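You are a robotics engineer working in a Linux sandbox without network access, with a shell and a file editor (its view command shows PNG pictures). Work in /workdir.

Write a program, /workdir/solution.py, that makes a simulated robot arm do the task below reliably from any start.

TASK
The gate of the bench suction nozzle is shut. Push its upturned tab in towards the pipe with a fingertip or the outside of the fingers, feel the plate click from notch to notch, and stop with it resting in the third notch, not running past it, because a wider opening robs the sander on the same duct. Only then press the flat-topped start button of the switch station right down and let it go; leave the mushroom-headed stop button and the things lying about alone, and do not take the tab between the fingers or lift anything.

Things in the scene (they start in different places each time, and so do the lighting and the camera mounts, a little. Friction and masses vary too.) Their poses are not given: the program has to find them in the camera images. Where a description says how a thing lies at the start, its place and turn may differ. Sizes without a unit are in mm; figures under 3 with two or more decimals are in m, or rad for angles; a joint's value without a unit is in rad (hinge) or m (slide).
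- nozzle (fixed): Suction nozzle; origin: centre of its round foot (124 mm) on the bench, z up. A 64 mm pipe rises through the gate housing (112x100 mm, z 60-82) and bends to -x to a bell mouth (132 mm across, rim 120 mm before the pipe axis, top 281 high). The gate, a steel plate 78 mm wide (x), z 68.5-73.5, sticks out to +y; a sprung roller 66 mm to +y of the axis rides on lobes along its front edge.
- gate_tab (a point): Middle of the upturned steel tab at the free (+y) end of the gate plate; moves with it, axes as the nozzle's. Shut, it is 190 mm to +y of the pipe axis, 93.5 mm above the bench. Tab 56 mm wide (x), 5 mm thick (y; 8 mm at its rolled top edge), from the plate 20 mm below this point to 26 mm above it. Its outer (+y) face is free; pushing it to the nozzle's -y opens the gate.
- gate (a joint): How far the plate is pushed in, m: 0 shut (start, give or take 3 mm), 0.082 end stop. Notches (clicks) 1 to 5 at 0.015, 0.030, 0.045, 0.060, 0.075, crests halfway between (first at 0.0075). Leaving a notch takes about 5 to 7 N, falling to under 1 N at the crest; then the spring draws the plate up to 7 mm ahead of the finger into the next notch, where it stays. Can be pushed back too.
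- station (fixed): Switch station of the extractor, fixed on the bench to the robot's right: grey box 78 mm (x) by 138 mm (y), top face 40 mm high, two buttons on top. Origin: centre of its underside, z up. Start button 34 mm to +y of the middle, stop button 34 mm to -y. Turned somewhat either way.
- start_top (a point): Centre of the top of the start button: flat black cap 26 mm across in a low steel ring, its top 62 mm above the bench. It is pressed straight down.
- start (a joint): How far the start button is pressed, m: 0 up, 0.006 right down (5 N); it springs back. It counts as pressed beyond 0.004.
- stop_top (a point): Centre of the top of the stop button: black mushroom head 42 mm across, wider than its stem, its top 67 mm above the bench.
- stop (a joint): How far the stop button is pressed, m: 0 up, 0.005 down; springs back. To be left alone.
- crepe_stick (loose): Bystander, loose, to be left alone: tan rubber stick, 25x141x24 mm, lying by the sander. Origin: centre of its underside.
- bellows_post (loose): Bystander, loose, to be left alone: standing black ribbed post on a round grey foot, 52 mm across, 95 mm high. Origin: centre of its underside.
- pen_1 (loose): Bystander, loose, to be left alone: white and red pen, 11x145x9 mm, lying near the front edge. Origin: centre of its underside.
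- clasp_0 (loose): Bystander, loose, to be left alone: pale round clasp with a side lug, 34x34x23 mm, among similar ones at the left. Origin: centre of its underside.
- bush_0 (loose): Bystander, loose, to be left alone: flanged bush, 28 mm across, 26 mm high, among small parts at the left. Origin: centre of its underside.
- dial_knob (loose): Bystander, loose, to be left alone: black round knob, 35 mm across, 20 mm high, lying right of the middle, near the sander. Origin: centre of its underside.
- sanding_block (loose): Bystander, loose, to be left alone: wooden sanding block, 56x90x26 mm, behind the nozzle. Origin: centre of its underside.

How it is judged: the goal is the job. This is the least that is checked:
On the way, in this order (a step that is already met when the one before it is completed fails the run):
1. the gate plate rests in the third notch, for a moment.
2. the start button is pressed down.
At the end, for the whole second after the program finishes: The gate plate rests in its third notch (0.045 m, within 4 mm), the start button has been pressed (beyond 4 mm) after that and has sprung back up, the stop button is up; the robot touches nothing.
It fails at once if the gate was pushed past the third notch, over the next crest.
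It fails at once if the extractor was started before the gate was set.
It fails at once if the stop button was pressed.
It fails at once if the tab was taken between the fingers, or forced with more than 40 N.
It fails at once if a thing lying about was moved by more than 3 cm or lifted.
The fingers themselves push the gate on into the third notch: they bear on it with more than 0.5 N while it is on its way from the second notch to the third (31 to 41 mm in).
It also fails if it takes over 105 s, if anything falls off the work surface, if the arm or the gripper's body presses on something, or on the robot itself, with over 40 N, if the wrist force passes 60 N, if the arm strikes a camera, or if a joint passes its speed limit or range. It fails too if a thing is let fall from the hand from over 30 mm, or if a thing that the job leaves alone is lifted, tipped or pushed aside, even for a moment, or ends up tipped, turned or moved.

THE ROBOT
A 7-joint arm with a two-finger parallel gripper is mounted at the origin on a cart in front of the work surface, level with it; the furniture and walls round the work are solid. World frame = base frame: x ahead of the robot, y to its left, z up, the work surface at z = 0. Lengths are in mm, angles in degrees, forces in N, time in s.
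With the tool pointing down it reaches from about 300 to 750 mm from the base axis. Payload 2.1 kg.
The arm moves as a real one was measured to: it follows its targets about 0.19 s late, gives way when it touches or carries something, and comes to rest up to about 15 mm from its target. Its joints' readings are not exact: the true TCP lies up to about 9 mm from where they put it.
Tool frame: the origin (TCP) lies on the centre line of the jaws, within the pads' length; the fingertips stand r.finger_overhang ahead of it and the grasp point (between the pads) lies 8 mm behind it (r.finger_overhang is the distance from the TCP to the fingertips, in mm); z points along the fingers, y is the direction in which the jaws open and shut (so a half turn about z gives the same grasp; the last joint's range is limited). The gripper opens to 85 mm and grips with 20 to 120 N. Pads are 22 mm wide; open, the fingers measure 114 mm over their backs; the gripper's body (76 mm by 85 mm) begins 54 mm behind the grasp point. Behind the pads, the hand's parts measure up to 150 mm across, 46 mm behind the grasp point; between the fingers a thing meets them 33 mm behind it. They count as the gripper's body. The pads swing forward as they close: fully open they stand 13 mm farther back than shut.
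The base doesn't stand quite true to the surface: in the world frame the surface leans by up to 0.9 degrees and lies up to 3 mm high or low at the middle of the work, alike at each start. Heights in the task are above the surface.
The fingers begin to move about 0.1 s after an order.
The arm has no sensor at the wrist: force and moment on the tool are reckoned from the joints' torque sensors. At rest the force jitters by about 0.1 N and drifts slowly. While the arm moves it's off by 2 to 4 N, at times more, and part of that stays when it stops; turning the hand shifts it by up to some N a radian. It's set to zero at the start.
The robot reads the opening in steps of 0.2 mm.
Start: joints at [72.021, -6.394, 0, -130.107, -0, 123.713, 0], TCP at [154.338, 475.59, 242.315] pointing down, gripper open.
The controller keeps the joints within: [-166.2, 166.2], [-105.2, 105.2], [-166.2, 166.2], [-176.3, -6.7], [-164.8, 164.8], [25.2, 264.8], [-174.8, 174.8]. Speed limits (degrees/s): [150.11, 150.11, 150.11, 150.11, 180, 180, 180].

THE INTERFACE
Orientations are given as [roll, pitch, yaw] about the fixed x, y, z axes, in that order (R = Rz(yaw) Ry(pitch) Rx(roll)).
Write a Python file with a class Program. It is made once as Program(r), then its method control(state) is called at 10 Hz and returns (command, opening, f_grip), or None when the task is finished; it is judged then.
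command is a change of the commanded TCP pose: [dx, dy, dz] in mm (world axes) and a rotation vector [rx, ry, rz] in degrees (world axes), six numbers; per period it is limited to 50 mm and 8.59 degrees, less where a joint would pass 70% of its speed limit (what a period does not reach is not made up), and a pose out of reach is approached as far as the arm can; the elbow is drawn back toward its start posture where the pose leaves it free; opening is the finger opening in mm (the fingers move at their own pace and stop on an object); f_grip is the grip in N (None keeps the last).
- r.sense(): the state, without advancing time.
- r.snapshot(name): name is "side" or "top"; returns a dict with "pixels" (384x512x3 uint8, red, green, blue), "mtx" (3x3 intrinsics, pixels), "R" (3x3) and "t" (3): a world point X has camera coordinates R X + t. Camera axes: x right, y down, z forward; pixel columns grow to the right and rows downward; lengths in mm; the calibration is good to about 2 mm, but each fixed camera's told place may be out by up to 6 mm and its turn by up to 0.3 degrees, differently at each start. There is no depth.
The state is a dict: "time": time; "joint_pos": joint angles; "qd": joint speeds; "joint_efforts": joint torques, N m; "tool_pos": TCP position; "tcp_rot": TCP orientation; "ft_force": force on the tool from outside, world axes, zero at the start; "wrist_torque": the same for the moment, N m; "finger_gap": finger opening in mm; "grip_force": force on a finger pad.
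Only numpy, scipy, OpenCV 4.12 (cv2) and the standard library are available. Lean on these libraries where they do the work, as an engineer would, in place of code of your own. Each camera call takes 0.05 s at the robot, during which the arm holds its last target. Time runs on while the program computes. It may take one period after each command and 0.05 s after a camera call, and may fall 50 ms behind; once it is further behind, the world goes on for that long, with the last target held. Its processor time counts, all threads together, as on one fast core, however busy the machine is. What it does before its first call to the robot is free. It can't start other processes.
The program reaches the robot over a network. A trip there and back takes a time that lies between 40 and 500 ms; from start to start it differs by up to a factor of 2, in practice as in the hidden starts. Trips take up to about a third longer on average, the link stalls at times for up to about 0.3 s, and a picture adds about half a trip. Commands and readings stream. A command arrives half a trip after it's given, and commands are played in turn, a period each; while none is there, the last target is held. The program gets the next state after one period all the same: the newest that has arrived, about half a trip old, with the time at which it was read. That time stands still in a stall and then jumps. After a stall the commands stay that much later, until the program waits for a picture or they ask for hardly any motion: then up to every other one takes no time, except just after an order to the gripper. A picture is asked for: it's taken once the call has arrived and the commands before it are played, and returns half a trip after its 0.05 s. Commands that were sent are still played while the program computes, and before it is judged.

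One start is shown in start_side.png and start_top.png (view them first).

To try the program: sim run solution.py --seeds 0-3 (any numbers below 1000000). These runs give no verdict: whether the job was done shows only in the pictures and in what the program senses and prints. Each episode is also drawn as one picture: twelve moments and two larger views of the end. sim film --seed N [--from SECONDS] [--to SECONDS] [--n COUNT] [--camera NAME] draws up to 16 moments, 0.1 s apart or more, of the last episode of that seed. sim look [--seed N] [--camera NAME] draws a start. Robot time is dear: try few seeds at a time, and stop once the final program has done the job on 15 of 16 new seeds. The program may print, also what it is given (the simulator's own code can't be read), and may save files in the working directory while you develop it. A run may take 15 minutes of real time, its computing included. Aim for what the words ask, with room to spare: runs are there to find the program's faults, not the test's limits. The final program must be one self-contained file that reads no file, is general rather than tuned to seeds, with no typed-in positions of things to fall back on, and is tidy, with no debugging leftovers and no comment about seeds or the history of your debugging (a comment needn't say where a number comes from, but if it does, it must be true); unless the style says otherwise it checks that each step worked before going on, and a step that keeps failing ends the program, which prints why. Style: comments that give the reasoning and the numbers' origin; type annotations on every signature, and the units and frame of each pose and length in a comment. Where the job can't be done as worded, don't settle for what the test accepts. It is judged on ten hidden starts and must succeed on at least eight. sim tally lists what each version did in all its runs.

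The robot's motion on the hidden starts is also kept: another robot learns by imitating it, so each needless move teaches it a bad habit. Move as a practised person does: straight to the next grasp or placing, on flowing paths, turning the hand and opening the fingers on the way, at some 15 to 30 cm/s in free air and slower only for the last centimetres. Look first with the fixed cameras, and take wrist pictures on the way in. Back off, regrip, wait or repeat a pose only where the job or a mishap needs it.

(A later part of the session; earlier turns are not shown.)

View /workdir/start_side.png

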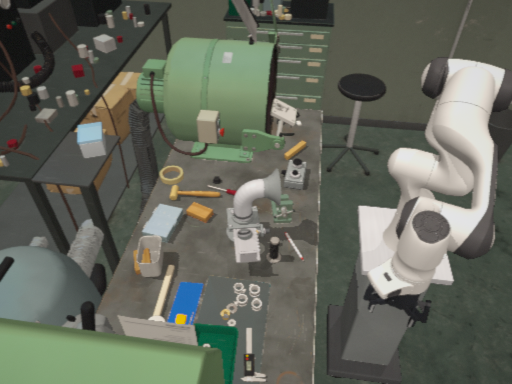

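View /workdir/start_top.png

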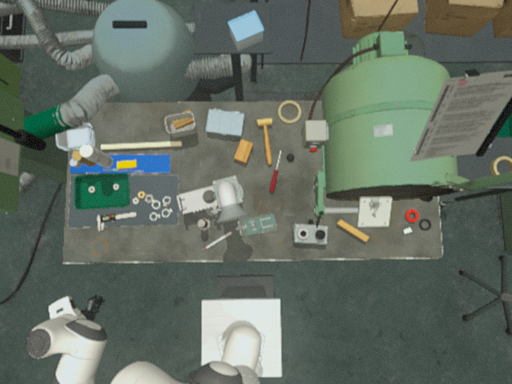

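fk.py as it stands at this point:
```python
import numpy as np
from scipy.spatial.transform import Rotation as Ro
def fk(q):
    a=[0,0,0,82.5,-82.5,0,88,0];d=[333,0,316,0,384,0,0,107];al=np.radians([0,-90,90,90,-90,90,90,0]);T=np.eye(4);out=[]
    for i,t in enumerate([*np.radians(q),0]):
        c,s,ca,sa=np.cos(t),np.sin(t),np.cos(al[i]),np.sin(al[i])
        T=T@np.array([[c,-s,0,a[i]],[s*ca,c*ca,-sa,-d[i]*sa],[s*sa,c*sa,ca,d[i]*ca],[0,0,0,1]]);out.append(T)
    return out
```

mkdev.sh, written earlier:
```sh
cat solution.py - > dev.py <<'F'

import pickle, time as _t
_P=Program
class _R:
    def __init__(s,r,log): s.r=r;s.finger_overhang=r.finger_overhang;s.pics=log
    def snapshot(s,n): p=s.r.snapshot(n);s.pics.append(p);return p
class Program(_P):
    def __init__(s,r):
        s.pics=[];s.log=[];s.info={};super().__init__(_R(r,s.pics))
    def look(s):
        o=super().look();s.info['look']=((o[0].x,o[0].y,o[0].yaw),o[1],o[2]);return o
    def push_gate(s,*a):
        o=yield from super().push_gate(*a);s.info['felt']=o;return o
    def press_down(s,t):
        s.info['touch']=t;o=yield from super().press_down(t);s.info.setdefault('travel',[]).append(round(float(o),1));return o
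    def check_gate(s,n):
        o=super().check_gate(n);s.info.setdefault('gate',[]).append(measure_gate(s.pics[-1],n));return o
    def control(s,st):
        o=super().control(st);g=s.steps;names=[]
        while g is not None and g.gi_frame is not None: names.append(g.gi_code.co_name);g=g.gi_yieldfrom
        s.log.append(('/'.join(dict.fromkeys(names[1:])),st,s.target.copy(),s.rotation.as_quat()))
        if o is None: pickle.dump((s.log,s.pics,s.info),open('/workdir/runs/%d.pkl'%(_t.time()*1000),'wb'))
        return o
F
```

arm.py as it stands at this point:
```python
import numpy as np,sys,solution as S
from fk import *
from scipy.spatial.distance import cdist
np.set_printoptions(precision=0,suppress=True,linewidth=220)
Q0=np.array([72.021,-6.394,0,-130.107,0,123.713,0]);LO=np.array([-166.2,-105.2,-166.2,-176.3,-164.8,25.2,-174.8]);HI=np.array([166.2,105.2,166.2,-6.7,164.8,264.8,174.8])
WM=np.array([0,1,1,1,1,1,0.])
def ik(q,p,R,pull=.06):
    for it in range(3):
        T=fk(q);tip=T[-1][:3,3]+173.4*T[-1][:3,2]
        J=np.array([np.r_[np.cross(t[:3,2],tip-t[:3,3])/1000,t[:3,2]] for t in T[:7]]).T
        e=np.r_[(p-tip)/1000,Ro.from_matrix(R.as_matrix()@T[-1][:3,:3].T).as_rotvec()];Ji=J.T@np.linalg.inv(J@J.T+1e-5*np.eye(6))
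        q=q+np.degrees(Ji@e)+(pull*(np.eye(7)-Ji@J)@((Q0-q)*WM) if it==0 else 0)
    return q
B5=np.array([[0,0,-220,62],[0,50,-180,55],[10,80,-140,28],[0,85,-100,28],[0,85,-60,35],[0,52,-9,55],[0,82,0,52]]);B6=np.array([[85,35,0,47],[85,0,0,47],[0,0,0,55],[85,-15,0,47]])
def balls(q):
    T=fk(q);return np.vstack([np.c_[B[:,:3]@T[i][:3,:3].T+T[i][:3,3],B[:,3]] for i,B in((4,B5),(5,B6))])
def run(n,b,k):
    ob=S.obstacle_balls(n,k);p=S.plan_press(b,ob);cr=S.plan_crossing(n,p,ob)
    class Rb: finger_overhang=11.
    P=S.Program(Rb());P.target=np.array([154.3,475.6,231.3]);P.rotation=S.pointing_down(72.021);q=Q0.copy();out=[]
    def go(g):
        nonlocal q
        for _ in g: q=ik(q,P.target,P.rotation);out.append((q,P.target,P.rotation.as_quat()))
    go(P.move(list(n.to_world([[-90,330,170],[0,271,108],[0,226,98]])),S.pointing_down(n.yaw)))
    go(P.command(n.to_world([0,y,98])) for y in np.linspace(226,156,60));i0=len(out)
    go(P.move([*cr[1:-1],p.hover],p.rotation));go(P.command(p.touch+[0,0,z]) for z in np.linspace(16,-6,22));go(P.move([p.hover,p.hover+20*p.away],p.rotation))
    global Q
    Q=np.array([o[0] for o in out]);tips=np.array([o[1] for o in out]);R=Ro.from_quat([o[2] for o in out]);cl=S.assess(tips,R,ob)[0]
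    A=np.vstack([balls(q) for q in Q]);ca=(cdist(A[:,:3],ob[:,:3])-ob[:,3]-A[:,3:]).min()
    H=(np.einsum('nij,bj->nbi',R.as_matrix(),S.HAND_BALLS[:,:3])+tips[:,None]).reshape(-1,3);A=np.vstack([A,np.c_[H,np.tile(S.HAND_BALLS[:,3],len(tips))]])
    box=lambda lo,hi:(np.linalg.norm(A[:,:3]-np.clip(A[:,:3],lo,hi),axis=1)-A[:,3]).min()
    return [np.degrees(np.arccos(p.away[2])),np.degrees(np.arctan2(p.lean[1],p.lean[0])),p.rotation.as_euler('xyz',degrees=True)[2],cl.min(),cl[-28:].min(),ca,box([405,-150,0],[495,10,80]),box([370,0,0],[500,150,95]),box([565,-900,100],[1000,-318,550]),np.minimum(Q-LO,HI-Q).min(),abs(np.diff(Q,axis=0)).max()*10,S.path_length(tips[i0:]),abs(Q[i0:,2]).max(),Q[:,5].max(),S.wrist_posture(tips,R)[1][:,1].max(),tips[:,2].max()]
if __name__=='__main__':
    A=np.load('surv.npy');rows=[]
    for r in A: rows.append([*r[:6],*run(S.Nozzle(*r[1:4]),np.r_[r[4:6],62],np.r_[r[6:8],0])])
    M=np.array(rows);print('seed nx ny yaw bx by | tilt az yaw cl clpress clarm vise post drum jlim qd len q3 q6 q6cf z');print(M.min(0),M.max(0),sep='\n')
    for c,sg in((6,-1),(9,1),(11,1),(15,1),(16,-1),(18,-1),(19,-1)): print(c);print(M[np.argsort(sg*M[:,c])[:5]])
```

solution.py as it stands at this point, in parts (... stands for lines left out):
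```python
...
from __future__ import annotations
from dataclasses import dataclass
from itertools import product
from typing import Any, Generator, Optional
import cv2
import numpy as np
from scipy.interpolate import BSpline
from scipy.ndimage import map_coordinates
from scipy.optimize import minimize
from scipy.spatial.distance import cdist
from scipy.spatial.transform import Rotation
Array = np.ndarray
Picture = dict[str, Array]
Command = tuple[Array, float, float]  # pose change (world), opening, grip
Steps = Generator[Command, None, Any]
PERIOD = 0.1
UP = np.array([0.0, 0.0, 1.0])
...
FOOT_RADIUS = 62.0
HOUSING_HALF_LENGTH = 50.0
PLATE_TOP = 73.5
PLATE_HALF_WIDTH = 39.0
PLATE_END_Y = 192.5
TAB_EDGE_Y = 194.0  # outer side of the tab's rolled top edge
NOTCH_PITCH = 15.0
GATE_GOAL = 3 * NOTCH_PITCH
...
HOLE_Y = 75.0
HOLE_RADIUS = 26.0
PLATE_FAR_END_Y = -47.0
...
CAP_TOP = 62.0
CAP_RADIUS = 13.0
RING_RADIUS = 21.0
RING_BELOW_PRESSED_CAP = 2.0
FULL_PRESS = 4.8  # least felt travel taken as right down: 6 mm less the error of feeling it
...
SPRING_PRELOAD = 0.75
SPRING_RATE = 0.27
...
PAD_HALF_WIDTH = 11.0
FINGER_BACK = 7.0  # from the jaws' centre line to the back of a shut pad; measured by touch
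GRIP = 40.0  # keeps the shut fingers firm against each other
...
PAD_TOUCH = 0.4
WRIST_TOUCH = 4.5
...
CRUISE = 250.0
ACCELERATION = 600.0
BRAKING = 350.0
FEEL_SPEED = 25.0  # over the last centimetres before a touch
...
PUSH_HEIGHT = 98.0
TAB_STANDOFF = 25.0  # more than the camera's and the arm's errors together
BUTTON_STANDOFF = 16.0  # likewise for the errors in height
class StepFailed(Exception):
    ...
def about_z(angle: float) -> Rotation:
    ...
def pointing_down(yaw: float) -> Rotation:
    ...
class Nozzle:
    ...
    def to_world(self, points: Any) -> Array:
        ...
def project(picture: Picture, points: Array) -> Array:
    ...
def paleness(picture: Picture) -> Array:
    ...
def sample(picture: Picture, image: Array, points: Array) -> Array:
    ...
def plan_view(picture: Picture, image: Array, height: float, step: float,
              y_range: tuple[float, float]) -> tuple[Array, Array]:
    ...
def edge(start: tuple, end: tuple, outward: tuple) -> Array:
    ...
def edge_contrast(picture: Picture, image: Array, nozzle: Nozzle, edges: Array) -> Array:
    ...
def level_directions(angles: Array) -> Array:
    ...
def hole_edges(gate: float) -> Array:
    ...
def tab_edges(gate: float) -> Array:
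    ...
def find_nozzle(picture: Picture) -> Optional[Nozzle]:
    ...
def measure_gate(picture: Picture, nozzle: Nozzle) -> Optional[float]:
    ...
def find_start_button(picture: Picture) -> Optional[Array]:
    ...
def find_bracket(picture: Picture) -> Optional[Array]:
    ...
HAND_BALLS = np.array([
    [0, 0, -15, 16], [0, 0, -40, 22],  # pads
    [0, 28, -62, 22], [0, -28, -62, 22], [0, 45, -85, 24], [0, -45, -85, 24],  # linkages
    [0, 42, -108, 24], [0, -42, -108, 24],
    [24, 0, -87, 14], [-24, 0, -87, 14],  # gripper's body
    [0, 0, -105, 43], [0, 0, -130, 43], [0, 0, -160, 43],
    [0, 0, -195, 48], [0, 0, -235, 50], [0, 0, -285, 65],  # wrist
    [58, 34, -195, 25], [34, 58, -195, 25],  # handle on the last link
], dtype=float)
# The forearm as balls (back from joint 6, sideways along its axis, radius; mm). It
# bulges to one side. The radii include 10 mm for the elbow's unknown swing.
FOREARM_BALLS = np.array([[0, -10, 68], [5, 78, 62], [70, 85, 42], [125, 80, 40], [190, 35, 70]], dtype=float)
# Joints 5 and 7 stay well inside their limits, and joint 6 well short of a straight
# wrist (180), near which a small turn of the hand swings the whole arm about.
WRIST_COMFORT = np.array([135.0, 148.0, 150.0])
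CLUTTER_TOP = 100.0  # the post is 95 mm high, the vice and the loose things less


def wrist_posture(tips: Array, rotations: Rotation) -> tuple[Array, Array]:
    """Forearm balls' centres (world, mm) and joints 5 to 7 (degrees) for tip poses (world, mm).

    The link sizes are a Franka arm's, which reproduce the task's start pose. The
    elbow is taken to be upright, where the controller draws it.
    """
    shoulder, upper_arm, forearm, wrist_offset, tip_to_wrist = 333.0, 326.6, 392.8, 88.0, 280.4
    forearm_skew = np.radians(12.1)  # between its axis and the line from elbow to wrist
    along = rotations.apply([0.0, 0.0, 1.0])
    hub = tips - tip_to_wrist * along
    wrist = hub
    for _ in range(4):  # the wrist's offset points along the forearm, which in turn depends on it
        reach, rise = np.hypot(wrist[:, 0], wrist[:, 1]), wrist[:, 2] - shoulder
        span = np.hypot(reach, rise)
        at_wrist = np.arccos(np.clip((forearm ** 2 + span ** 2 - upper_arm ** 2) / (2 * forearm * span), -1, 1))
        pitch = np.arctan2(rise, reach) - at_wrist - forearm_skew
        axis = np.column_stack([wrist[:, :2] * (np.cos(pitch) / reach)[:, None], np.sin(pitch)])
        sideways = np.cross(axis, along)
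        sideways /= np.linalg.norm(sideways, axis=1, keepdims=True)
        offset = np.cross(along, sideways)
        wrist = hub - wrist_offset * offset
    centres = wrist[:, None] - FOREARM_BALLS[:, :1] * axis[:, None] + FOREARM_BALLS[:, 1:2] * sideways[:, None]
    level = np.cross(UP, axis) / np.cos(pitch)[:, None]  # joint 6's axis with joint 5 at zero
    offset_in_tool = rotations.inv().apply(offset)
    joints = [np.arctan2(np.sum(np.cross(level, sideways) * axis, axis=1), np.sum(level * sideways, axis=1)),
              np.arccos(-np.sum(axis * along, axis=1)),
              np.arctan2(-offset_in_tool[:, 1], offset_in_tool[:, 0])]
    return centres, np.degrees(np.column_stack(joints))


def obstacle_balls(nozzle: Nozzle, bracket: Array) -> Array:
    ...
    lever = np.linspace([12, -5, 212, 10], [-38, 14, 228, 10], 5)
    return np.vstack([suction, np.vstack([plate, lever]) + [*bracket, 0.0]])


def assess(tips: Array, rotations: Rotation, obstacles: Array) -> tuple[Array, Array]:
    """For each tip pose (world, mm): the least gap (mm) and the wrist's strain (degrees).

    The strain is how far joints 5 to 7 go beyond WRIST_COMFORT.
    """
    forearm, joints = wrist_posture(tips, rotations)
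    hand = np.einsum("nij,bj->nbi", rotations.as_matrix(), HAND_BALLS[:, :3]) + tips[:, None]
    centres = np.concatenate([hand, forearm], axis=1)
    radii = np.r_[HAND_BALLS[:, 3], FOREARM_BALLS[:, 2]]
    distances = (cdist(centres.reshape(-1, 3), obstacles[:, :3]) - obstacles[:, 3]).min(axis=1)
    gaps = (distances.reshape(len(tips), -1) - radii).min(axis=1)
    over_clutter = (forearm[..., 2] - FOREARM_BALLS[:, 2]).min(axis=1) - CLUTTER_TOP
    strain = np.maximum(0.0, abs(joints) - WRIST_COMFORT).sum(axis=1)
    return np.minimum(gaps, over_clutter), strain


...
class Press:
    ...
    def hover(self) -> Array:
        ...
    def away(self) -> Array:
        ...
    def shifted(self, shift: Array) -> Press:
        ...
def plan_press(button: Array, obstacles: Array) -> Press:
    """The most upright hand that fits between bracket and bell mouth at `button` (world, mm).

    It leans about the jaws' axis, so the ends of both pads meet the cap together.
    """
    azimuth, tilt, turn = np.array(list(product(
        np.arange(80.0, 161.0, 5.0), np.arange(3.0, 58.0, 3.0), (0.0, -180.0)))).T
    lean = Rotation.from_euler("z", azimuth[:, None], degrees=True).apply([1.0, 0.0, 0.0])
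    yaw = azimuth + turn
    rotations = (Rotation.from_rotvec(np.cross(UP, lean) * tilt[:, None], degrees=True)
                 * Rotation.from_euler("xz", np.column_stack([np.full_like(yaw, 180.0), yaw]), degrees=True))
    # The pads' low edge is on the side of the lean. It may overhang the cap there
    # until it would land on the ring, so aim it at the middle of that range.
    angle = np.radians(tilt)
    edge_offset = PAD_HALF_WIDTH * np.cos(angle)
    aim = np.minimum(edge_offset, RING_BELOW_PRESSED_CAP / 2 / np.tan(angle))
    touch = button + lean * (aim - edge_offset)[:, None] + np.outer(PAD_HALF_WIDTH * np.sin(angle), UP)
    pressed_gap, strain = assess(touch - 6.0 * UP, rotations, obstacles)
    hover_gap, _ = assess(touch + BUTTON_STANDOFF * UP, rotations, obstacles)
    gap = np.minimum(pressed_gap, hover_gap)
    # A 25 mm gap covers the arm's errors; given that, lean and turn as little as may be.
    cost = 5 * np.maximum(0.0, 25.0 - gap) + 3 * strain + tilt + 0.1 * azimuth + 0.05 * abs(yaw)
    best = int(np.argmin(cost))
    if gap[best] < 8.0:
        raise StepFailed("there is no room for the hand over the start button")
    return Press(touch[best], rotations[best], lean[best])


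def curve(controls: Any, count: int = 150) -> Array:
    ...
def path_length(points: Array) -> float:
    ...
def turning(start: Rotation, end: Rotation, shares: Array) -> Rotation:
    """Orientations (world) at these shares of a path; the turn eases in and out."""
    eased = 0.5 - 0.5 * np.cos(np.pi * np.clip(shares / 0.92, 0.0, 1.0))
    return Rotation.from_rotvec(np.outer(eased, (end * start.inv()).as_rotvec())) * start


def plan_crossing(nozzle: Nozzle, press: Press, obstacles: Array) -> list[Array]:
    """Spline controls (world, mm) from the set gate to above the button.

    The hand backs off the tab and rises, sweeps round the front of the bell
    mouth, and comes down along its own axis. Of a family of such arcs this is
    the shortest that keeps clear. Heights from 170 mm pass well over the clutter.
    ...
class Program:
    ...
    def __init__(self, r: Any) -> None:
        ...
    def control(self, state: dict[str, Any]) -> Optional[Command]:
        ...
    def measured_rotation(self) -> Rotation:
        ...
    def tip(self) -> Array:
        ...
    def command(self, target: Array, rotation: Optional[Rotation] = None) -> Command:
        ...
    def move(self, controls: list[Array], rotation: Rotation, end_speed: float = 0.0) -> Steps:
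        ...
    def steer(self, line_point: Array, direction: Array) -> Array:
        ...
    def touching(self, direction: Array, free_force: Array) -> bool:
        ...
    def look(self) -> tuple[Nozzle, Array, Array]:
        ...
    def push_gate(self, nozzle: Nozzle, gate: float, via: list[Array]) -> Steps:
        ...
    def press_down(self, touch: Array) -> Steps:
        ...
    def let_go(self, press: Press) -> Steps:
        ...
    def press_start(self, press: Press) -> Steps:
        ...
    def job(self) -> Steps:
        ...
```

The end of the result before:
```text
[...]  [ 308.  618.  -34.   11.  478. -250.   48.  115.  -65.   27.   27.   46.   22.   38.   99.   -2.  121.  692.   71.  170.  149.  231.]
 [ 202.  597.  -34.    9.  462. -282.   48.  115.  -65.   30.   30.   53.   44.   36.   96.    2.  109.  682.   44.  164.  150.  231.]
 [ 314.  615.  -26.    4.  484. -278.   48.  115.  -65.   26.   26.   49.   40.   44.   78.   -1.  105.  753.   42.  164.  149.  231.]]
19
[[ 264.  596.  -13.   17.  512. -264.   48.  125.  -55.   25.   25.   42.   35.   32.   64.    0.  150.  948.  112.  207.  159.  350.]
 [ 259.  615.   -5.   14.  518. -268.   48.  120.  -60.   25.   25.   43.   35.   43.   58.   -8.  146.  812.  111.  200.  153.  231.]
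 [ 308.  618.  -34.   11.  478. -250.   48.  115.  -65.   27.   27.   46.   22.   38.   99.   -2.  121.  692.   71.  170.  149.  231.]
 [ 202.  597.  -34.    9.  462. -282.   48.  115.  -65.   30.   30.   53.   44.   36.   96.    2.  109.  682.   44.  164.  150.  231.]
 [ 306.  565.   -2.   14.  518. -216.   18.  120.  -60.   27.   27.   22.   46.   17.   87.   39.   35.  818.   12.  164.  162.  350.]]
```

```bash
cd /workdir; sh mkdev.sh; sed -i "s/,'qdmax'/,'qmax',abs(q).max(0).round()[[2,4,5,6]],'roterrmax %.0f'%er.max(),'qdmax'/" summ.py; for s in 259 264 247 107; do sim run dev.py --seeds $s | grep -v printed; python3 summ.py 1 | grep -v trav\ ; done
```

```text
seed 259: ran (26.96 s, 0.15 s of it while the program computed)
  peaks (forces smoothed over 0.04 s; joint_speed as a share of its limit): {'wrist_N': 17.71, 'joint_speed': 0.7}
    Done: gate set and seen 44 mm in; start button pressed 7.3 mm and let go.
seed 259 drawn, picture: /workdir/pics/film_34_259.png
1 run
504174.pkl noz [607.9  -9.0  13.4] btn [ 510.0 -267.5] touch [  0.2 203.5  96.7] maxin 46.0 maxlead3 9.7 g 3.3/2.4 gate None travel [2.0, 0.0, 7.3]
     press err [ -5.4  35.2 -13.7] slide [ -6.3   6.8 -10.0] tilt 44 roterr 7.1 gmax 7.4 clear 6 q [  92.0  -39.0 -113.0 -139.0 -119.0  126.0  122.0] qmax [114.0 121.0 138.0 123.0] roterrmax 33 qdmax [ 89.0  70.0 104.0  48.0 114.0  89.0  81.0] T 25.3
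     low over post 139 vise 79  freeF 6.3
seed 264: ran (28.19 s, 0.17 s of it while the program computed)
  peaks (forces smoothed over 0.04 s; joint_speed as a share of its limit): {'wrist_N': 20.63, 'joint_speed': 0.71}
    Stopped: the start button did not go right down in three tries.
seed 264 drawn, picture: /workdir/pics/film_35_264.png
1 run
539618.pkl noz [603.1 -11.9  16.7] btn [ 519.0 -263.0] touch [ -0.2 204.3  97.3] maxin 45.3 maxlead3 8.3 g 3.3/3.1 gate None travel [0.0, 0.0, 0.0]
     press err [-15.4  10.1  -5.6] slide [-6.8 10.2 -6.7] tilt 50 roterr 2.0 gmax 7.4 clear 19 q [ -44.0   18.0   22.0 -138.0 -125.0  144.0  145.0] qmax [ 57.0 126.0 176.0 151.0] roterrmax 22 qdmax [107.0  79.0  92.0  39.0  99.0  79.0 120.0] T 26.6
     low over post 159 vise 82  freeF 5.4
seed 247: ran (17.83 s, 0.17 s of it while the program computed)
  peaks (forces smoothed over 0.04 s; joint_speed as a share of its limit): {'wrist_N': 14.73, 'joint_speed': 0.48}
    Done: gate set and seen 45 mm in; start button pressed 6.1 mm and let go.
seed 247 drawn, picture: /workdir/pics/film_36_247.png
1 run
568429.pkl noz [616.3  -9.9   4.9] btn [ 460.5 -296.0] touch [  1.2 198.2  95.3] maxin 45.8 maxlead3 9.3 g 3.2/2.5 gate None travel [6.1]
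     press err [-1.1  2.4 -5.4] slide [ 0.1  0.0 -5.1] tilt 56 roterr 1.4 gmax 5.6 clear 26 q [ -16.0   15.0   -8.0 -144.0 -129.0  142.0  -19.0] qmax [ 16.0 130.0 142.0  31.0] roterrmax 37 qdmax [29.0 36.0 19.0 36.0 87.0 26.0 36.0] T 16.3
     low over post 137 vise 96  freeF 2.5
seed 107: ran (17.19 s, 0.17 s of it while the program computed)
  peaks (forces smoothed over 0.04 s; joint_speed as a share of its limit): {'wrist_N': 16.44, 'joint_speed': 0.52}
    Done: gate set and seen 45 mm in; start button pressed 5.9 mm and let go.
seed 107 drawn, picture: /workdir/pics/film_37_107.png
1 run
591962.pkl noz [607.2 -17.8   9.5] btn [ 460.5 -293.0] touch [ -0.8 205.7  97.2] maxin 45.7 maxlead3 9.1 g 3.3/2.8 gate None travel [5.9]
     press err [-0.9  0.5 -5.1] slide [ 0.0 -0.1 -5.5] tilt 47 roterr 1.3 gmax 6.3 clear 31 q [ -40.0   14.0   13.0 -141.0 -115.0  147.0  145.0] qmax [ 28.0 117.0 156.0 148.0] roterrmax 36 qdmax [74.0 52.0 40.0 54.0 82.0 23.0 93.0] T 15.6
     low over post 134 vise 125  freeF 4.4
```

```bash
cd /workdir; cat > expl.py <<'E'
import arm,numpy as np,solution as S,sys
from itertools import product
from fk import Ro
A=np.load('surv.npy');UP=S.UP
for s in map(int,sys.argv[1:]):
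    r=A[A[:,0]==s][0];n=S.Nozzle(*r[1:4]);b=np.r_[r[4:6],62];k=np.r_[r[6:8],0];ob=S.obstacle_balls(n,k)
    az,tilt,yaw=np.array(list(product(np.arange(60,161,10.),np.arange(3,58,3.),np.arange(-135,136,15.)))).T
    lean=S.level_directions(az);R=Ro.from_rotvec(np.cross(UP,lean)*tilt[:,None],degrees=True)*Ro.from_euler('xz',np.c_[yaw*0+180,yaw],degrees=True)
    t=b-lean*7+5*UP;g=np.minimum(S.assess(t-6*UP,R,ob)[0],S.assess(t+16*UP,R,ob)[0]);J=S.wrist_posture(t,R)[1]
    print(s,r[1:6])
    for T in np.arange(12,58,6):
        m=(tilt==T)&(abs(J[:,2])<150)&(J[:,1]<158)
        if not m.any(): continue
        i=np.where(m)[0][np.argmax(g[m])];S.plan_press=lambda *a:S.Press(t[i],R[i],lean[i])
        print('  gap %.0f'%g[i],J[i],np.array(arm.run(n,b,k))[[0,1,2,3,5,9,10,12,13]])
E
OMP_NUM_THREADS=1 python3 expl.py 259 264 308 314 220 247 242 306
```

```text
259 [ 615.   -5.   14.  518. -268.]
  gap -8 [-19. 141.  96.] [  12.   70. -105.   -8.   33.   13.   59.    6.  143.]
  gap 3 [-28. 139. -75.] [ 18.  70.  75.   3.  18.  23.  51.  18. 142.]
  gap 12 [-40. 142. 101.] [ 24.  80. -89.  12.  31.   6.  56.  10. 143.]
  gap 16 [-68. 158. 112.] [ 30. 110. -76.  15.  37.  41.  44.  15. 162.]
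  gap 2 [-81. 155. 140.] [ 36. 110. -94.   2.  20.   8.  82.  31. 155.]
  gap 23 [-105.  156.  149.] [ 42. 120. -80.  23.  40.  22.  93.  22. 157.]
  gap 24 [-113.  150.  144.] [ 48. 120. -60.  24.  43.  -8. 147. 112. 200.]
  gap 32 [-136.  147. -147.] [  54.  130. -118.   32.   76.    6.  125.  115.  218.]
264 [ 596.  -13.   17.  512. -264.]
  gap -4 [-20. 142.  96.] [  12.   70. -105.   -4.   21.   10.   57.    4.  143.]
  gap 7 [-29. 140. 105.] [  18.   70. -105.    7.   12.    4.   56.   10.  141.]
  gap 16 [-45. 148. 120.] [  24.   90. -106.   16.   34.    6.   63.   16.  149.]
  gap 5 [-49. 139. 110.] [ 30.  80. -88.   5.  13.  33.  46.   8. 141.]
  gap -13 [-55. 135. 147.] [  36.   80. -124.  -13.   -3.   20.   65.   23.  139.]
  gap 9 [-105.  156.  104.] [ 42. 120. -22.   9.  26.   7.  97.  28. 162.]
  gap 26 [-131.  155. -139.] [  48.  130. -126.   26.   57.   -6.  134.  116.  213.]
  gap 38 [-136.  147. -146.] [  54.  130. -118.   37.   58.    4.  121.  115.  218.]
308 [ 618.  -34.   11.  478. -250.]
  gap 10 [-21. 157. -83.] [ 12. 110.  74.  10.  65.  39.  55.  20. 159.]
  gap 19 [-36. 151. 111.] [  18.   90. -106.   19.   47.   10.   72.    6.  152.]
  gap 20 [-52. 155.  82.] [ 24. 100. -58.  20.  35.   3.  53.  10. 156.]
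  gap 3 [-65. 153.  65.] [ 30. 100. -26.   3.  18.   4.  54.   9. 153.]
  gap 18 [-86. 155. 145.] [ 36. 110. -94.  18.  35.   4.  93.  41. 159.]
  gap 44 [-109.  156.  139.] [ 42. 120. -60.  31.  62.   3. 130.  69. 171.]
  gap 48 [-134.  153.  150.] [ 48. 130. -43.  37.  91.  11. 222.  48. 176.]
  gap 52 [-138.  145. -143.] [  54.  130. -118.   50.   99.    4.  118.  115.  221.]
314 [ 615.  -26.    4.  484. -278.]
  gap -15 [-20. 156.  93.] [  12.  110. -106.  -15.   54.   43.   44.   14.  158.]
  gap -6 [-36. 156.  64.] [ 18. 100. -59.  -6.  66.   4.  48.   8. 157.]
  gap 5 [-52. 156. 109.] [ 24. 100. -91.   4.  62.   8.  58.   8. 157.]
  gap 15 [-65. 154. 123.] [ 30. 100. -92.  14.  39.   0.  59.  20. 154.]
  gap 19 [-86. 156. 143.] [ 36. 110. -94.  19.  40.   5.  72.  30. 156.]
  gap 23 [-111.  157.  137.] [ 42. 120. -60.  23.  62.   4. 113.  41. 166.]
  gap 27 [-119.  150.  -47.] [ 48. 120. 142.  27.  64.  12.  82.  13. 153.]
  gap 31 [-124.  143.  141.] [ 54. 120. -35.  31.  68.   5.  96.  19. 154.]
220 [ 574.   13.    3.  476. -290.]
  gap -26 [-21. 154.  48.] [ 12. 100. -60. -27.  48.   6.  49.   9. 155.]
  gap -16 [-36. 156.  93.] [ 18. 100. -91. -16.  54.  39.  37.  14. 159.]
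  gap -6 [ -52.  157. -117.] [ 24. 100. 137. -13.  63.   8.  78.  25. 161.]
  gap 4 [-66. 155.  77.] [ 30. 100. -41.  -2.  71.  -1.  53.   9. 156.]
  gap 11 [-88. 157. 128.] [ 36. 110. -76.  11.  61.   1.  69.  26. 157.]
  gap 15 [-99. 152. 140.] [ 42. 110. -77.  15.  39.  -5.  98.  48. 162.]
  gap 20 [-140.  156.  -29.] [ 48. 130. 137.  20.  77.   3. 102.  18. 159.]
  gap 24 [-144.  147.  143.] [ 54. 130. -18.  24.  89.  -4. 347.  57. 180.]
247 [ 621.  -14.    5.  466. -300.]
  gap -33 [-22. 148. -27.] [ 12.  80.  15. -33.  49.  44.  31.  16. 150.]
  gap -22 [-35. 153.   1.] [ 18.  90.   0. -28.  52.  43.  34.  16. 155.]
  gap -10 [-53. 158. 107.] [ 24. 100. -91. -10.  57.   9.  58.   7. 159.]
  gap -1 [-68. 156. 107.] [ 30. 100. -74.  -1.  68.   8.  55.   9. 157.]
  gap 8 [-79. 152.  89.] [ 36. 100. -39.   6.  56.   3.  49.  10. 153.]
  gap 13 [-101.  153.  126.] [ 42. 110. -57.  13.  69.   4.  70.  20. 153.]
  gap 19 [-142.  156.  -27.] [ 48. 130. 137.  19.  76.  13. 102.  18. 160.]
  gap 24 [ 155.  148. -143.] [ 54. 160. -58.  24.  99.  -9. 156.  63. 245.]
242 [ 591.  -30.    6.  526. -263.]
  gap 1 [-20. 147.  97.] [  12.   90. -105.    1.    8.   42.   48.   12.  149.]
  gap 10 [-33. 152. 110.] [  18.  100. -106.   10.   12.   42.   50.   11.  155.]
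  gap 19 [-47. 152. 108.] [ 24. 100. -91.  19.  25.  42.  42.  13. 156.]
  gap 9 [-53. 144. -50.] [ 30.  90.  73.   9.  10.  42.  50.  15. 148.]
  gap -11 [-62. 141. -71.] [ 36.  90. 108. -11.   3.  42.  63.  15. 145.]
  gap -19 [-103.  156.  -17.] [ 42. 120.  82. -19.  -4.   9.  65.  16. 159.]
  gap 15 [-128.  155. -126.] [  48.  130. -137.   14.   29.   -8.  128.  116.  211.]
  gap 37 [-153.  151. -144.] [  54.  140. -104.   37.   67.  -16.  191.  122.  229.]
306 [ 565.   -2.   14.  518. -216.]
  gap 7 [-19. 157.  70.] [ 12. 120. -75.   7.   6.  17.  51.   5. 158.]
  gap 17 [-36. 157.  56.] [ 18. 110. -44.  17.  14.  39.  35.  12. 159.]
  gap 11 [-48. 152. 143.] [  24.  100. -123.   11.   20.   24.   57.   15.  152.]
  gap -6 [-53. 143. -16.] [ 30.  90.  41.  -6.  -2.  24.  49.  14. 146.]
  gap -17 [-60. 139. -68.] [ 36.  90. 108. -20.  -6.  39.  62.  14. 143.]
  gap -34 [-43. 114. -25.] [ 42.  60.  40. -34. -31.  39.  51.  15. 140.]
  gap 13 [-142.  157. -123.] [   48.   140.  -123.    13.   -45. -1663. 13640.  1114.   151.]
  gap 55 [ 175.  150. -107.] [ 54. 160. -98.  48.  22. -20. 300. 124. 244.]
```

```bash
cd /workdir; python3 - <<'E'
s=open('solution.py').read()
def rep(a,b):
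    global s
    assert s.count(a)==1,a
    s=s.replace(a,b)
a=s.index("# Joints 5 and 7 stay well");b=s.index("CLUTTER_TOP =");s=s[:a]+s[b:]
rep('''    The strain is how far joints 5 to 7 go beyond WRIST_COMFORT.
''','''    The strain is how far the wrist goes beyond its comfortable range. Joints 5 and 7
    stay well inside their limits. Joint 6 stays short of straight (180), the more so
    the farther joint 5 is turned: there the controller would swing the elbow right
    round to unwind joint 5, faster than the arm may follow.
''')
rep("    strain = np.maximum(0.0, abs(joints) - WRIST_COMFORT).sum(axis=1)\n","""    joint_5, joint_6, joint_7 = abs(joints).T
    excess = [joint_5 - 135.0, joint_6 - np.interp(joint_5, [60.0, 100.0], [158.0, 143.0]), joint_7 - 150.0]
    strain = np.maximum(0.0, excess).sum(axis=0)
""")
rep("""    # A 25 mm gap covers the arm's errors; given that, lean and turn as little as may be.
    cost = 5 * np.maximum(0.0, 25.0 - gap) + 3 * strain""","""    # A gap of some 25 mm amply covers the arm's errors, and a little of it is given up
    # where that spares the wrist. Beyond that, lean and turn as little as may be.
    cost = 0.15 * np.maximum(0.0, 28.0 - gap) ** 2 + 4 * strain""")
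rep("""    \"\"\"Orientations (world) at these shares of a path; the turn eases in and out.\"\"\"
    eased = 0.5 - 0.5 * np.cos(np.pi * np.clip(shares / 0.92, 0.0, 1.0))
    return Rotation.from_rotvec(np.outer(eased, (end * start.inv()).as_rotvec())) * start
""","""    \"\"\"Orientations (world) at these shares of a path; the turn eases in and out.

    The hand tilts in one plane while it spins about its own axis, so on the way
    it leans only in the direction in which it ends up leaning.
    \"\"\"
    eased = 0.5 - 0.5 * np.cos(np.pi * np.clip(shares / 0.92, 0.0, 1.0))
    tilt, _ = Rotation.align_vectors(end.apply(UP), start.apply(UP))
    spin = (tilt * start).inv() * end
    return (Rotation.from_rotvec(np.outer(eased, tilt.as_rotvec())) * start
            * Rotation.from_rotvec(np.outer(eased, spin.as_rotvec())))
""")
rep("The radii include 10 mm for the elbow's unknown swing.","The radii include about 5 mm for the elbow's swing.")
rep("[[0, -10, 68], [5, 78, 62], [70, 85, 42], [125, 80, 40], [190, 35, 70]]","[[0, -10, 63], [5, 78, 59], [70, 85, 39], [125, 80, 35], [190, 35, 66]]")
open('solution.py','w').write(s)
t=open('arm.py').read();t=t[:t.index("if __name__")]
t+='''def one(r):
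    try: return [*r[:6],*run(S.Nozzle(*r[1:4]),np.r_[r[4:6],62],np.r_[r[6:8],0])]
    except S.StepFailed: print('noroom',r);return [*r[:6]]+[np.nan]*16
if __name__=='__main__':
    from multiprocessing import Pool
    A=np.load('surv.npy');g=np.random.default_rng(0);B=A[g.integers(0,len(A),465)].copy();B[:,1:4]=A[g.integers(0,len(A),465),1:4];B[:,0]=-1
    M=np.array(Pool(4).map(one,np.vstack([A,B])));print('seed nx ny yaw bx by | tilt az yaw cl clpress clarm vise post drum jlim qd len q3 q6 q6cf z');print(np.nanmin(M,0),np.nanmedian(M,0),np.nanmax(M,0),sep='\\n')
    for c,sg in((9,1),(11,1),(12,1),(13,1),(15,1),(16,-1),(18,-1)): print(c,np.nanpercentile(sg*M[:,c],[1,3,10])*sg);print(M[np.argsort(sg*M[:,c])[:4]])
    print(M[np.isin(M[:,0],[259,264,247,14,308,220,242,306])])
'''
open('arm.py','w').write(t)
E
OMP_NUM_THREADS=1 python3 arm.py
```

```text
seed nx ny yaw bx by | tilt az yaw cl clpress clarm vise post drum jlim qd len q3 q6 q6cf z
[  -1.  554.  -36.  -11.  394. -300.    3.   80. -100.   11.   11.   12.   18.   17.   30.  -11.   34.  650.    5.  134.  132.  231.]
[  -1.  616.    8.    4.  490. -238.   15.   80.   80.   25.   25.   53.   56.   74.   71.   27.   63.  770.   19.  148.  148.  231.]
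[ 319.  664.  114.   17.  567. -196.   57.  140.  125.   46.   46.   99.   71.  143.  128.   46.  110.  936.   33.  162.  160.  350.]
9 [17. 18. 22.]
[[  -1.  586.  -18.   11.  489. -272.   30.   80.   80.   11.   11.   24.   63.   40.   53.   38.   52.  814.   16.  144.  141.  305.]
 [  -1.  616.  -28.   -2.  513. -280.   33.   85.   85.   12.   12.   30.   66.  108.   44.   45.   57.  847.   15.  145.  141.  350.]
 [  -1.  601.  -26.    0.  494. -264.   27.   95.  -85.   15.   15.   36.   63.   39.   67.    4.   50.  834.    9.  152.  151.  231.]
 [ 259.  615.   -5.   14.  518. -268.   27.   85.   85.   15.   15.   35.   68.   61.   49.   42.   53.  843.   15.  147.  144.  350.]]
11 [17. 19. 27.]
[[ 264.  596.  -13.   17.  512. -264.   24.   80.   80.   16.   16.   12.   70.   32.   48.   39.   51.  834.   15.  146.  143.  350.]
 [  -1.  607.  -18.    9.  519. -226.    6.   90.   90.   20.   20.   14.   56.   61.   64.   34.   71.  737.   24.  148.  147.  260.]
 [ 242.  591.  -30.    6.  526. -263.   24.   95.  -85.   20.   20.   15.   70.   57.   50.   42.   39.  831.   14.  153.  150.  350.]
 [  -1.  596.  -13.   17.  506. -252.   21.   80.   80.   18.   18.   15.   65.   32.   57.   28.   52.  769.   18.  147.  144.  260.]]
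12 [24. 34. 43.]
[[  -1.  614.   25.   -8.  476. -290.   57.  110.  110.   24.   24.   56.   18.   62.   82.    5.   63.  902.   11.  138.  136.  231.]
 [  -1.  601.  -26.    0.  490. -284.   57.  125.  125.   25.   25.   68.   18.   46.   72.    4.   96.  728.    6.  146.  146.  231.]
 [ 220.  574.   13.    3.  476. -290.   57.  120.  120.   24.   24.   53.   18.   44.   83.  -11.  110.  861.    5.  143.  142.  231.]
 [  -1.  621.  -14.    5.  466. -300.   57.  120.  120.   23.   23.   99.   18.   49.   89.   11.   83.  714.    9.  142.  141.  231.]]
13 [17. 34. 42.]
[[  -1.  565.   -2.   14.  464. -276.   30.  100.  -80.   18.   18.   37.   67.   17.   81.   -2.   55.  797.   22.  154.  155.  231.]
 [  -1.  565.   -2.   14.  494. -264.   30.   85.   85.   17.   17.   18.   58.   17.   63.   39.   53.  841.   16.  147.  144.  350.]
 [  -1.  565.   -2.   14.  476. -245.   21.   90.   90.   24.   24.   38.   58.   17.   82.   39.   59.  833.   18.  153.  151.  350.]
 [ 306.  565.   -2.   14.  518. -216.   18.  115.  -65.   25.   25.   18.   46.   17.   90.   39.   38.  818.   12.  162.  160.  350.]]
15 [ 4.  7. 13.]
[[ 220.  574.   13.    3.  476. -290.   57.  120.  120.   24.   24.   53.   18.   44.   83.  -11.  110.  861.    5.  143.  142.  231.]
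 [  -1.  602.   -8.   -9.  490. -284.   54.  120.  120.   23.   23.   53.   28.   56.   71.   -4.   88.  889.    8.  146.  144.  231.]
 [  -1.  565.   -2.   14.  464. -276.   30.  100.  -80.   18.   18.   37.   67.   17.   81.   -2.   55.  797.   22.  154.  155.  231.]
 [ 314.  615.  -26.    4.  484. -278.   51.  115.  -65.   28.   28.   51.   35.   44.   78.    4.   89.  751.   17.  149.  145.  231.]]
16 [84. 74. 70.]
[[ 220.  574.   13.    3.  476. -290.   57.  120.  120.   24.   24.   53.   18.   44.   83.  -11.  110.  861.    5.  143.  142.  231.]
 [  -1.  601.  -26.    0.  490. -284.   57.  125.  125.   25.   25.   68.   18.   46.   72.    4.   96.  728.    6.  146.  146.  231.]
 [ 202.  597.  -34.    9.  462. -282.   54.  120.  120.   33.   33.   69.   28.   36.   98.    6.   89.  680.    6.  145.  145.  231.]
 [ 314.  615.  -26.    4.  484. -278.   51.  115.  -65.   28.   28.   51.   35.   44.   78.    4.   89.  751.   17.  149.  145.  231.]]
18 [31. 29. 26.]
[[  -1.  566.    8.    1.  465. -220.    3.   80.   80.   23.   23.   38.   47.   51.   84.   22.   68.  789.   33.  150.  149.  260.]
 [ 270.  569.   83.   -4.  429. -222.    6.   80.   80.   24.   24.   73.   50.   92.  107.   19.   67.  811.   32.  153.  152.  231.]
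 [  -1.  565.   -2.   14.  498. -228.    3.   80.   80.   20.   20.   19.   56.   17.   57.   21.   63.  769.   31.  147.  147.  260.]
 [  -1.  554.   35.   -2.  510. -208.    3.   80.   80.   42.   42.   53.   38.   58.   71.   26.   68.  805.   31.  147.  146.  260.]]
[[ 220.  574.   13.    3.  476. -290.   57.  120.  120.   24.   24.   53.   18.   44.   83.  -11.  110.  861.    5.  143.  142.  231.]
 [ 242.  591.  -30.    6.  526. -263.   24.   95.  -85.   20.   20.   15.   70.   57.   50.   42.   39.  831.   14.  153.  150.  350.]
 [ 247.  621.  -14.    5.  466. -300.   57.  120.  120.   23.   23.   99.   18.   49.   89.   11.   83.  714.    9.  142.  141.  231.]
 [ 259.  615.   -5.   14.  518. -268.   27.   85.   85.   15.   15.   35.   68.   61.   49.   42.   53.  843.   15.  147.  144.  350.]
 [ 264.  596.  -13.   17.  512. -264.   24.   80.   80.   16.   16.   12.   70.   32.   48.   39.   51.  834.   15.  146.  143.  350.]
 [ 306.  565.   -2.   14.  518. -216.   18.  115.  -65.   25.   25.   18.   46.   17.   90.   39.   38.  818.   12.  162.  160.  350.]
 [ 308.  618.  -34.   11.  478. -250.   21.   90.  -90.   20.   20.   35.   61.   35.   76.    8.   57.  744.    6.  152.  151.  231.]
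 [  14.  607.  -18.    9.  460. -293.   51.  110.  -70.   27.   27.   56.   42.   39.   95.   12.   76.  695.   10.  143.  143.  231.]]
```

```bash
cd /workdir; python3 - <<'E'
s=open('solution.py').read()
def rep(a,b):
    global s
    assert s.count(a)==1,a
    s=s.replace(a,b)
rep("and joints 5 to 7 (degrees)","and joints 4 to 7 (degrees)")
rep("    forearm_skew = np.radians(12.1)  # between its axis and the line from elbow to wrist\n","    # The elbow lies off both links' axes; the lengths above are to it, at these angles.\n    upper_arm_skew, forearm_skew = np.radians([14.6, 12.1])\n")
rep("    joints = [np.arctan2(np.sum(np.cross","    at_elbow = np.arccos(np.clip((upper_arm ** 2 + forearm ** 2 - span ** 2) / (2 * upper_arm * forearm), -1, 1))\n    joints = [at_elbow - np.pi - upper_arm_skew - forearm_skew,\n              np.arctan2(np.sum(np.cross")
rep("joint_5, joint_6, joint_7 = abs(joints).T","joint_4, joint_5, joint_6, joint_7 = abs(joints).T")
rep("    excess = [joint_5 - 135.0, joint_6 - np.interp(joint_5, [60.0, 100.0], [158.0, 143.0]), joint_7 - 150.0]","    excess = [joint_4 - 156.0, joint_5 - 135.0, joint_7 - 150.0,\n              joint_6 - np.interp(joint_5, [60.0, 100.0], [158.0, 143.0])]")
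rep("and the wrist's strain (degrees).","and the arm's strain (degrees).")
rep("how far the wrist goes beyond its comfortable range. Joints 5 and 7","how far the joints go beyond a comfortable range. Joints 4, 5 and 7")
s=s.replace("wrist_posture","arm_posture")
open('solution.py','w').write(s)
t=open('arm.py').read().replace("S.wrist_posture(tips,R)[1][:,1]","S.arm_posture(tips,R)[1][:,2]");open('arm.py','w').write(t)
import solution as S,numpy as np
print(S.arm_posture(np.array([[154.338,475.59,231.315]]),S.Rotation.concatenate([S.pointing_down(72.021)]))[1])
E
OMP_NUM_THREADS=1 python3 arm.py
```

```text
[[-1.30056429e+02 -7.60256224e-15  1.23687634e+02 -2.32623553e-04]]
seed nx ny yaw bx by | tilt az yaw cl clpress clarm vise post drum jlim qd len q3 q6 q6cf z
[  -1.  554.  -36.  -11.  394. -300.    3.   80. -100.   11.   11.   12.   18.   17.   30.   13.   34.  650.    4.  134.  132.  231.]
[  -1.  616.    8.    4.  490. -238.   15.   80.   80.   25.   25.   53.   56.   79.   71.   28.   63.  772.   19.  148.  148.  260.]
[ 319.  664.  114.   17.  567. -196.   57.  140.  125.   46.   46.   99.   71.  143.  128.   46.   95.  936.   33.  162.  160.  350.]
9 [16. 18. 22.]
[[  -1.  586.  -18.   11.  489. -272.   30.   80.   80.   11.   11.   24.   63.   40.   53.   38.   52.  814.   16.  144.  141.  305.]
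 [  -1.  616.  -28.   -2.  513. -280.   33.   85.   85.   12.   12.   30.   66.  108.   44.   45.   57.  847.   15.  145.  141.  350.]
 [  -1.  601.  -26.    0.  494. -264.   27.   95.  -85.   15.   15.   36.   63.   81.   67.   33.   43.  827.   10.  153.  151.  305.]
 [ 259.  615.   -5.   14.  518. -268.   27.   85.   85.   15.   15.   35.   68.   61.   49.   42.   53.  843.   15.  147.  144.  350.]]
11 [17. 19. 27.]
[[ 264.  596.  -13.   17.  512. -264.   24.   80.   80.   16.   16.   12.   70.   32.   48.   39.   51.  834.   15.  146.  143.  350.]
 [  -1.  607.  -18.    9.  519. -226.    6.   90.   90.   20.   20.   14.   56.   61.   64.   34.   71.  737.   24.  148.  147.  260.]
 [ 242.  591.  -30.    6.  526. -263.   24.   95.  -85.   20.   20.   15.   70.   57.   50.   42.   39.  831.   14.  153.  150.  350.]
 [  -1.  596.  -13.   17.  506. -252.   21.   80.   80.   18.   18.   15.   65.   32.   57.   28.   52.  769.   18.  147.  144.  260.]]
12 [24. 34. 43.]
[[  -1.  614.   25.   -8.  476. -290.   57.  110.  110.   23.   24.   56.   18.   63.   82.   15.   57.  799.   12.  138.  136.  231.]
 [  -1.  601.  -26.    0.  490. -284.   57.  125.  125.   25.   25.   68.   18.   83.   72.   14.   86.  894.   11.  146.  149.  350.]
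 [ 220.  574.   13.    3.  476. -290.   57.  120.  120.   17.   24.   53.   18.   54.   83.   13.   72.  919.   13.  142.  143.  350.]
 [  -1.  621.  -14.    5.  466. -300.   57.  120.  120.   23.   23.   99.   18.   82.   89.   16.   81.  769.    9.  142.  143.  260.]]
13 [17. 36. 49.]
[[  -1.  565.   -2.   14.  464. -276.   30.  100.  -80.   18.   18.   37.   67.   17.   81.   35.   42.  850.   11.  157.  155.  350.]
 [  -1.  565.   -2.   14.  498. -228.    3.   80.   80.   20.   20.   19.   56.   17.   57.   21.   63.  769.   31.  147.  147.  260.]
 [  -1.  565.   -2.   14.  476. -245.   21.   90.   90.   24.   24.   38.   58.   17.   82.   39.   59.  833.   18.  153.  151.  350.]
 [  -1.  565.   -2.   14.  494. -264.   30.   85.   85.   17.   17.   18.   58.   17.   63.   39.   53.  841.   16.  147.  144.  350.]]
15 [16. 17. 20.]
[[ 220.  574.   13.    3.  476. -290.   57.  120.  120.   17.   24.   53.   18.   54.   83.   13.   72.  919.   13.  142.  143.  350.]
 [  -1.  601.  -26.    0.  490. -284.   57.  125.  125.   25.   25.   68.   18.   83.   72.   14.   86.  894.   11.  146.  149.  350.]
 [ 207.  632.  -33.   -5.  496. -270.   51.  115.  -65.   31.   31.   48.   30.   62.   72.   14.   69.  723.    4.  145.  145.  231.]
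 [  -1.  614.   25.   -8.  476. -290.   57.  110.  110.   23.   24.   56.   18.   63.   82.   15.   57.  799.   12.  138.  136.  231.]]
16 [81. 73. 70.]
[[  -1.  615.   -5.   14.  489. -272.   51.  115.  -65.   30.   30.   50.   31.   59.   78.   17.   95.  827.   15.  147.  145.  305.]
 [ 314.  615.  -26.    4.  484. -278.   51.  115.  -65.   28.   28.   51.   35.   85.   78.   16.   87.  908.   13.  147.  145.  350.]
 [  14.  607.  -18.    9.  460. -293.   51.  110.  -70.   27.   27.   56.   42.   62.   95.   16.   87.  838.   13.  144.  143.  305.]
 [  -1.  601.  -26.    0.  490. -284.   57.  125.  125.   25.   25.   68.   18.   83.   72.   14.   86.  894.   11.  146.  149.  350.]]
18 [31. 29. 26.]
[[  -1.  566.    8.    1.  465. -220.    3.   80.   80.   23.   23.   38.   47.   51.   84.   22.   68.  789.   33.  150.  149.  260.]
 [ 270.  569.   83.   -4.  429. -222.    6.   80.   80.   24.   24.   73.   50.   92.  107.   19.   67.  811.   32.  153.  152.  231.]
 [  -1.  565.   -2.   14.  498. -228.    3.   80.   80.   20.   20.   19.   56.   17.   57.   21.   63.  769.   31.  147.  147.  260.]
 [  -1.  554.   35.   -2.  510. -208.    3.   80.   80.   42.   42.   53.   38.   58.   71.   26.   68.  805.   31.  147.  146.  260.]]
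[[ 220.  574.   13.    3.  476. -290.   57.  120.  120.   17.   24.   53.   18.   54.   83.   13.   72.  919.   13.  142.  143.  350.]
 [ 242.  591.  -30.    6.  526. -263.   24.   95.  -85.   20.   20.   15.   70.   57.   50.   42.   39.  831.   14.  153.  150.  350.]
 [ 247.  621.  -14.    5.  466. -300.   57.  120.  120.   23.   23.   99.   18.   82.   89.   16.   81.  769.    9.  142.  143.  260.]
 [ 259.  615.   -5.   14.  518. -268.   27.   85.   85.   15.   15.   35.   68.   61.   49.   42.   53.  843.   15.  147.  144.  350.]
 [ 264.  596.  -13.   17.  512. -264.   24.   80.   80.   16.   16.   12.   70.   32.   48.   39.   51.  834.   15.  146.  143.  350.]
 [ 306.  565.   -2.   14.  518. -216.   18.  115.  -65.   25.   25.   18.   46.   17.   90.   39.   38.  818.   12.  162.  160.  350.]
 [ 308.  618.  -34.   11.  478. -250.   21.   90.  -90.   20.   20.   35.   61.   61.   76.   29.   52.  750.    8.  152.  151.  260.]
 [  14.  607.  -18.    9.  460. -293.   51.  110.  -70.   27.   27.   56.   42.   62.   95.   16.   87.  838.   13.  144.  143.  305.]]
```

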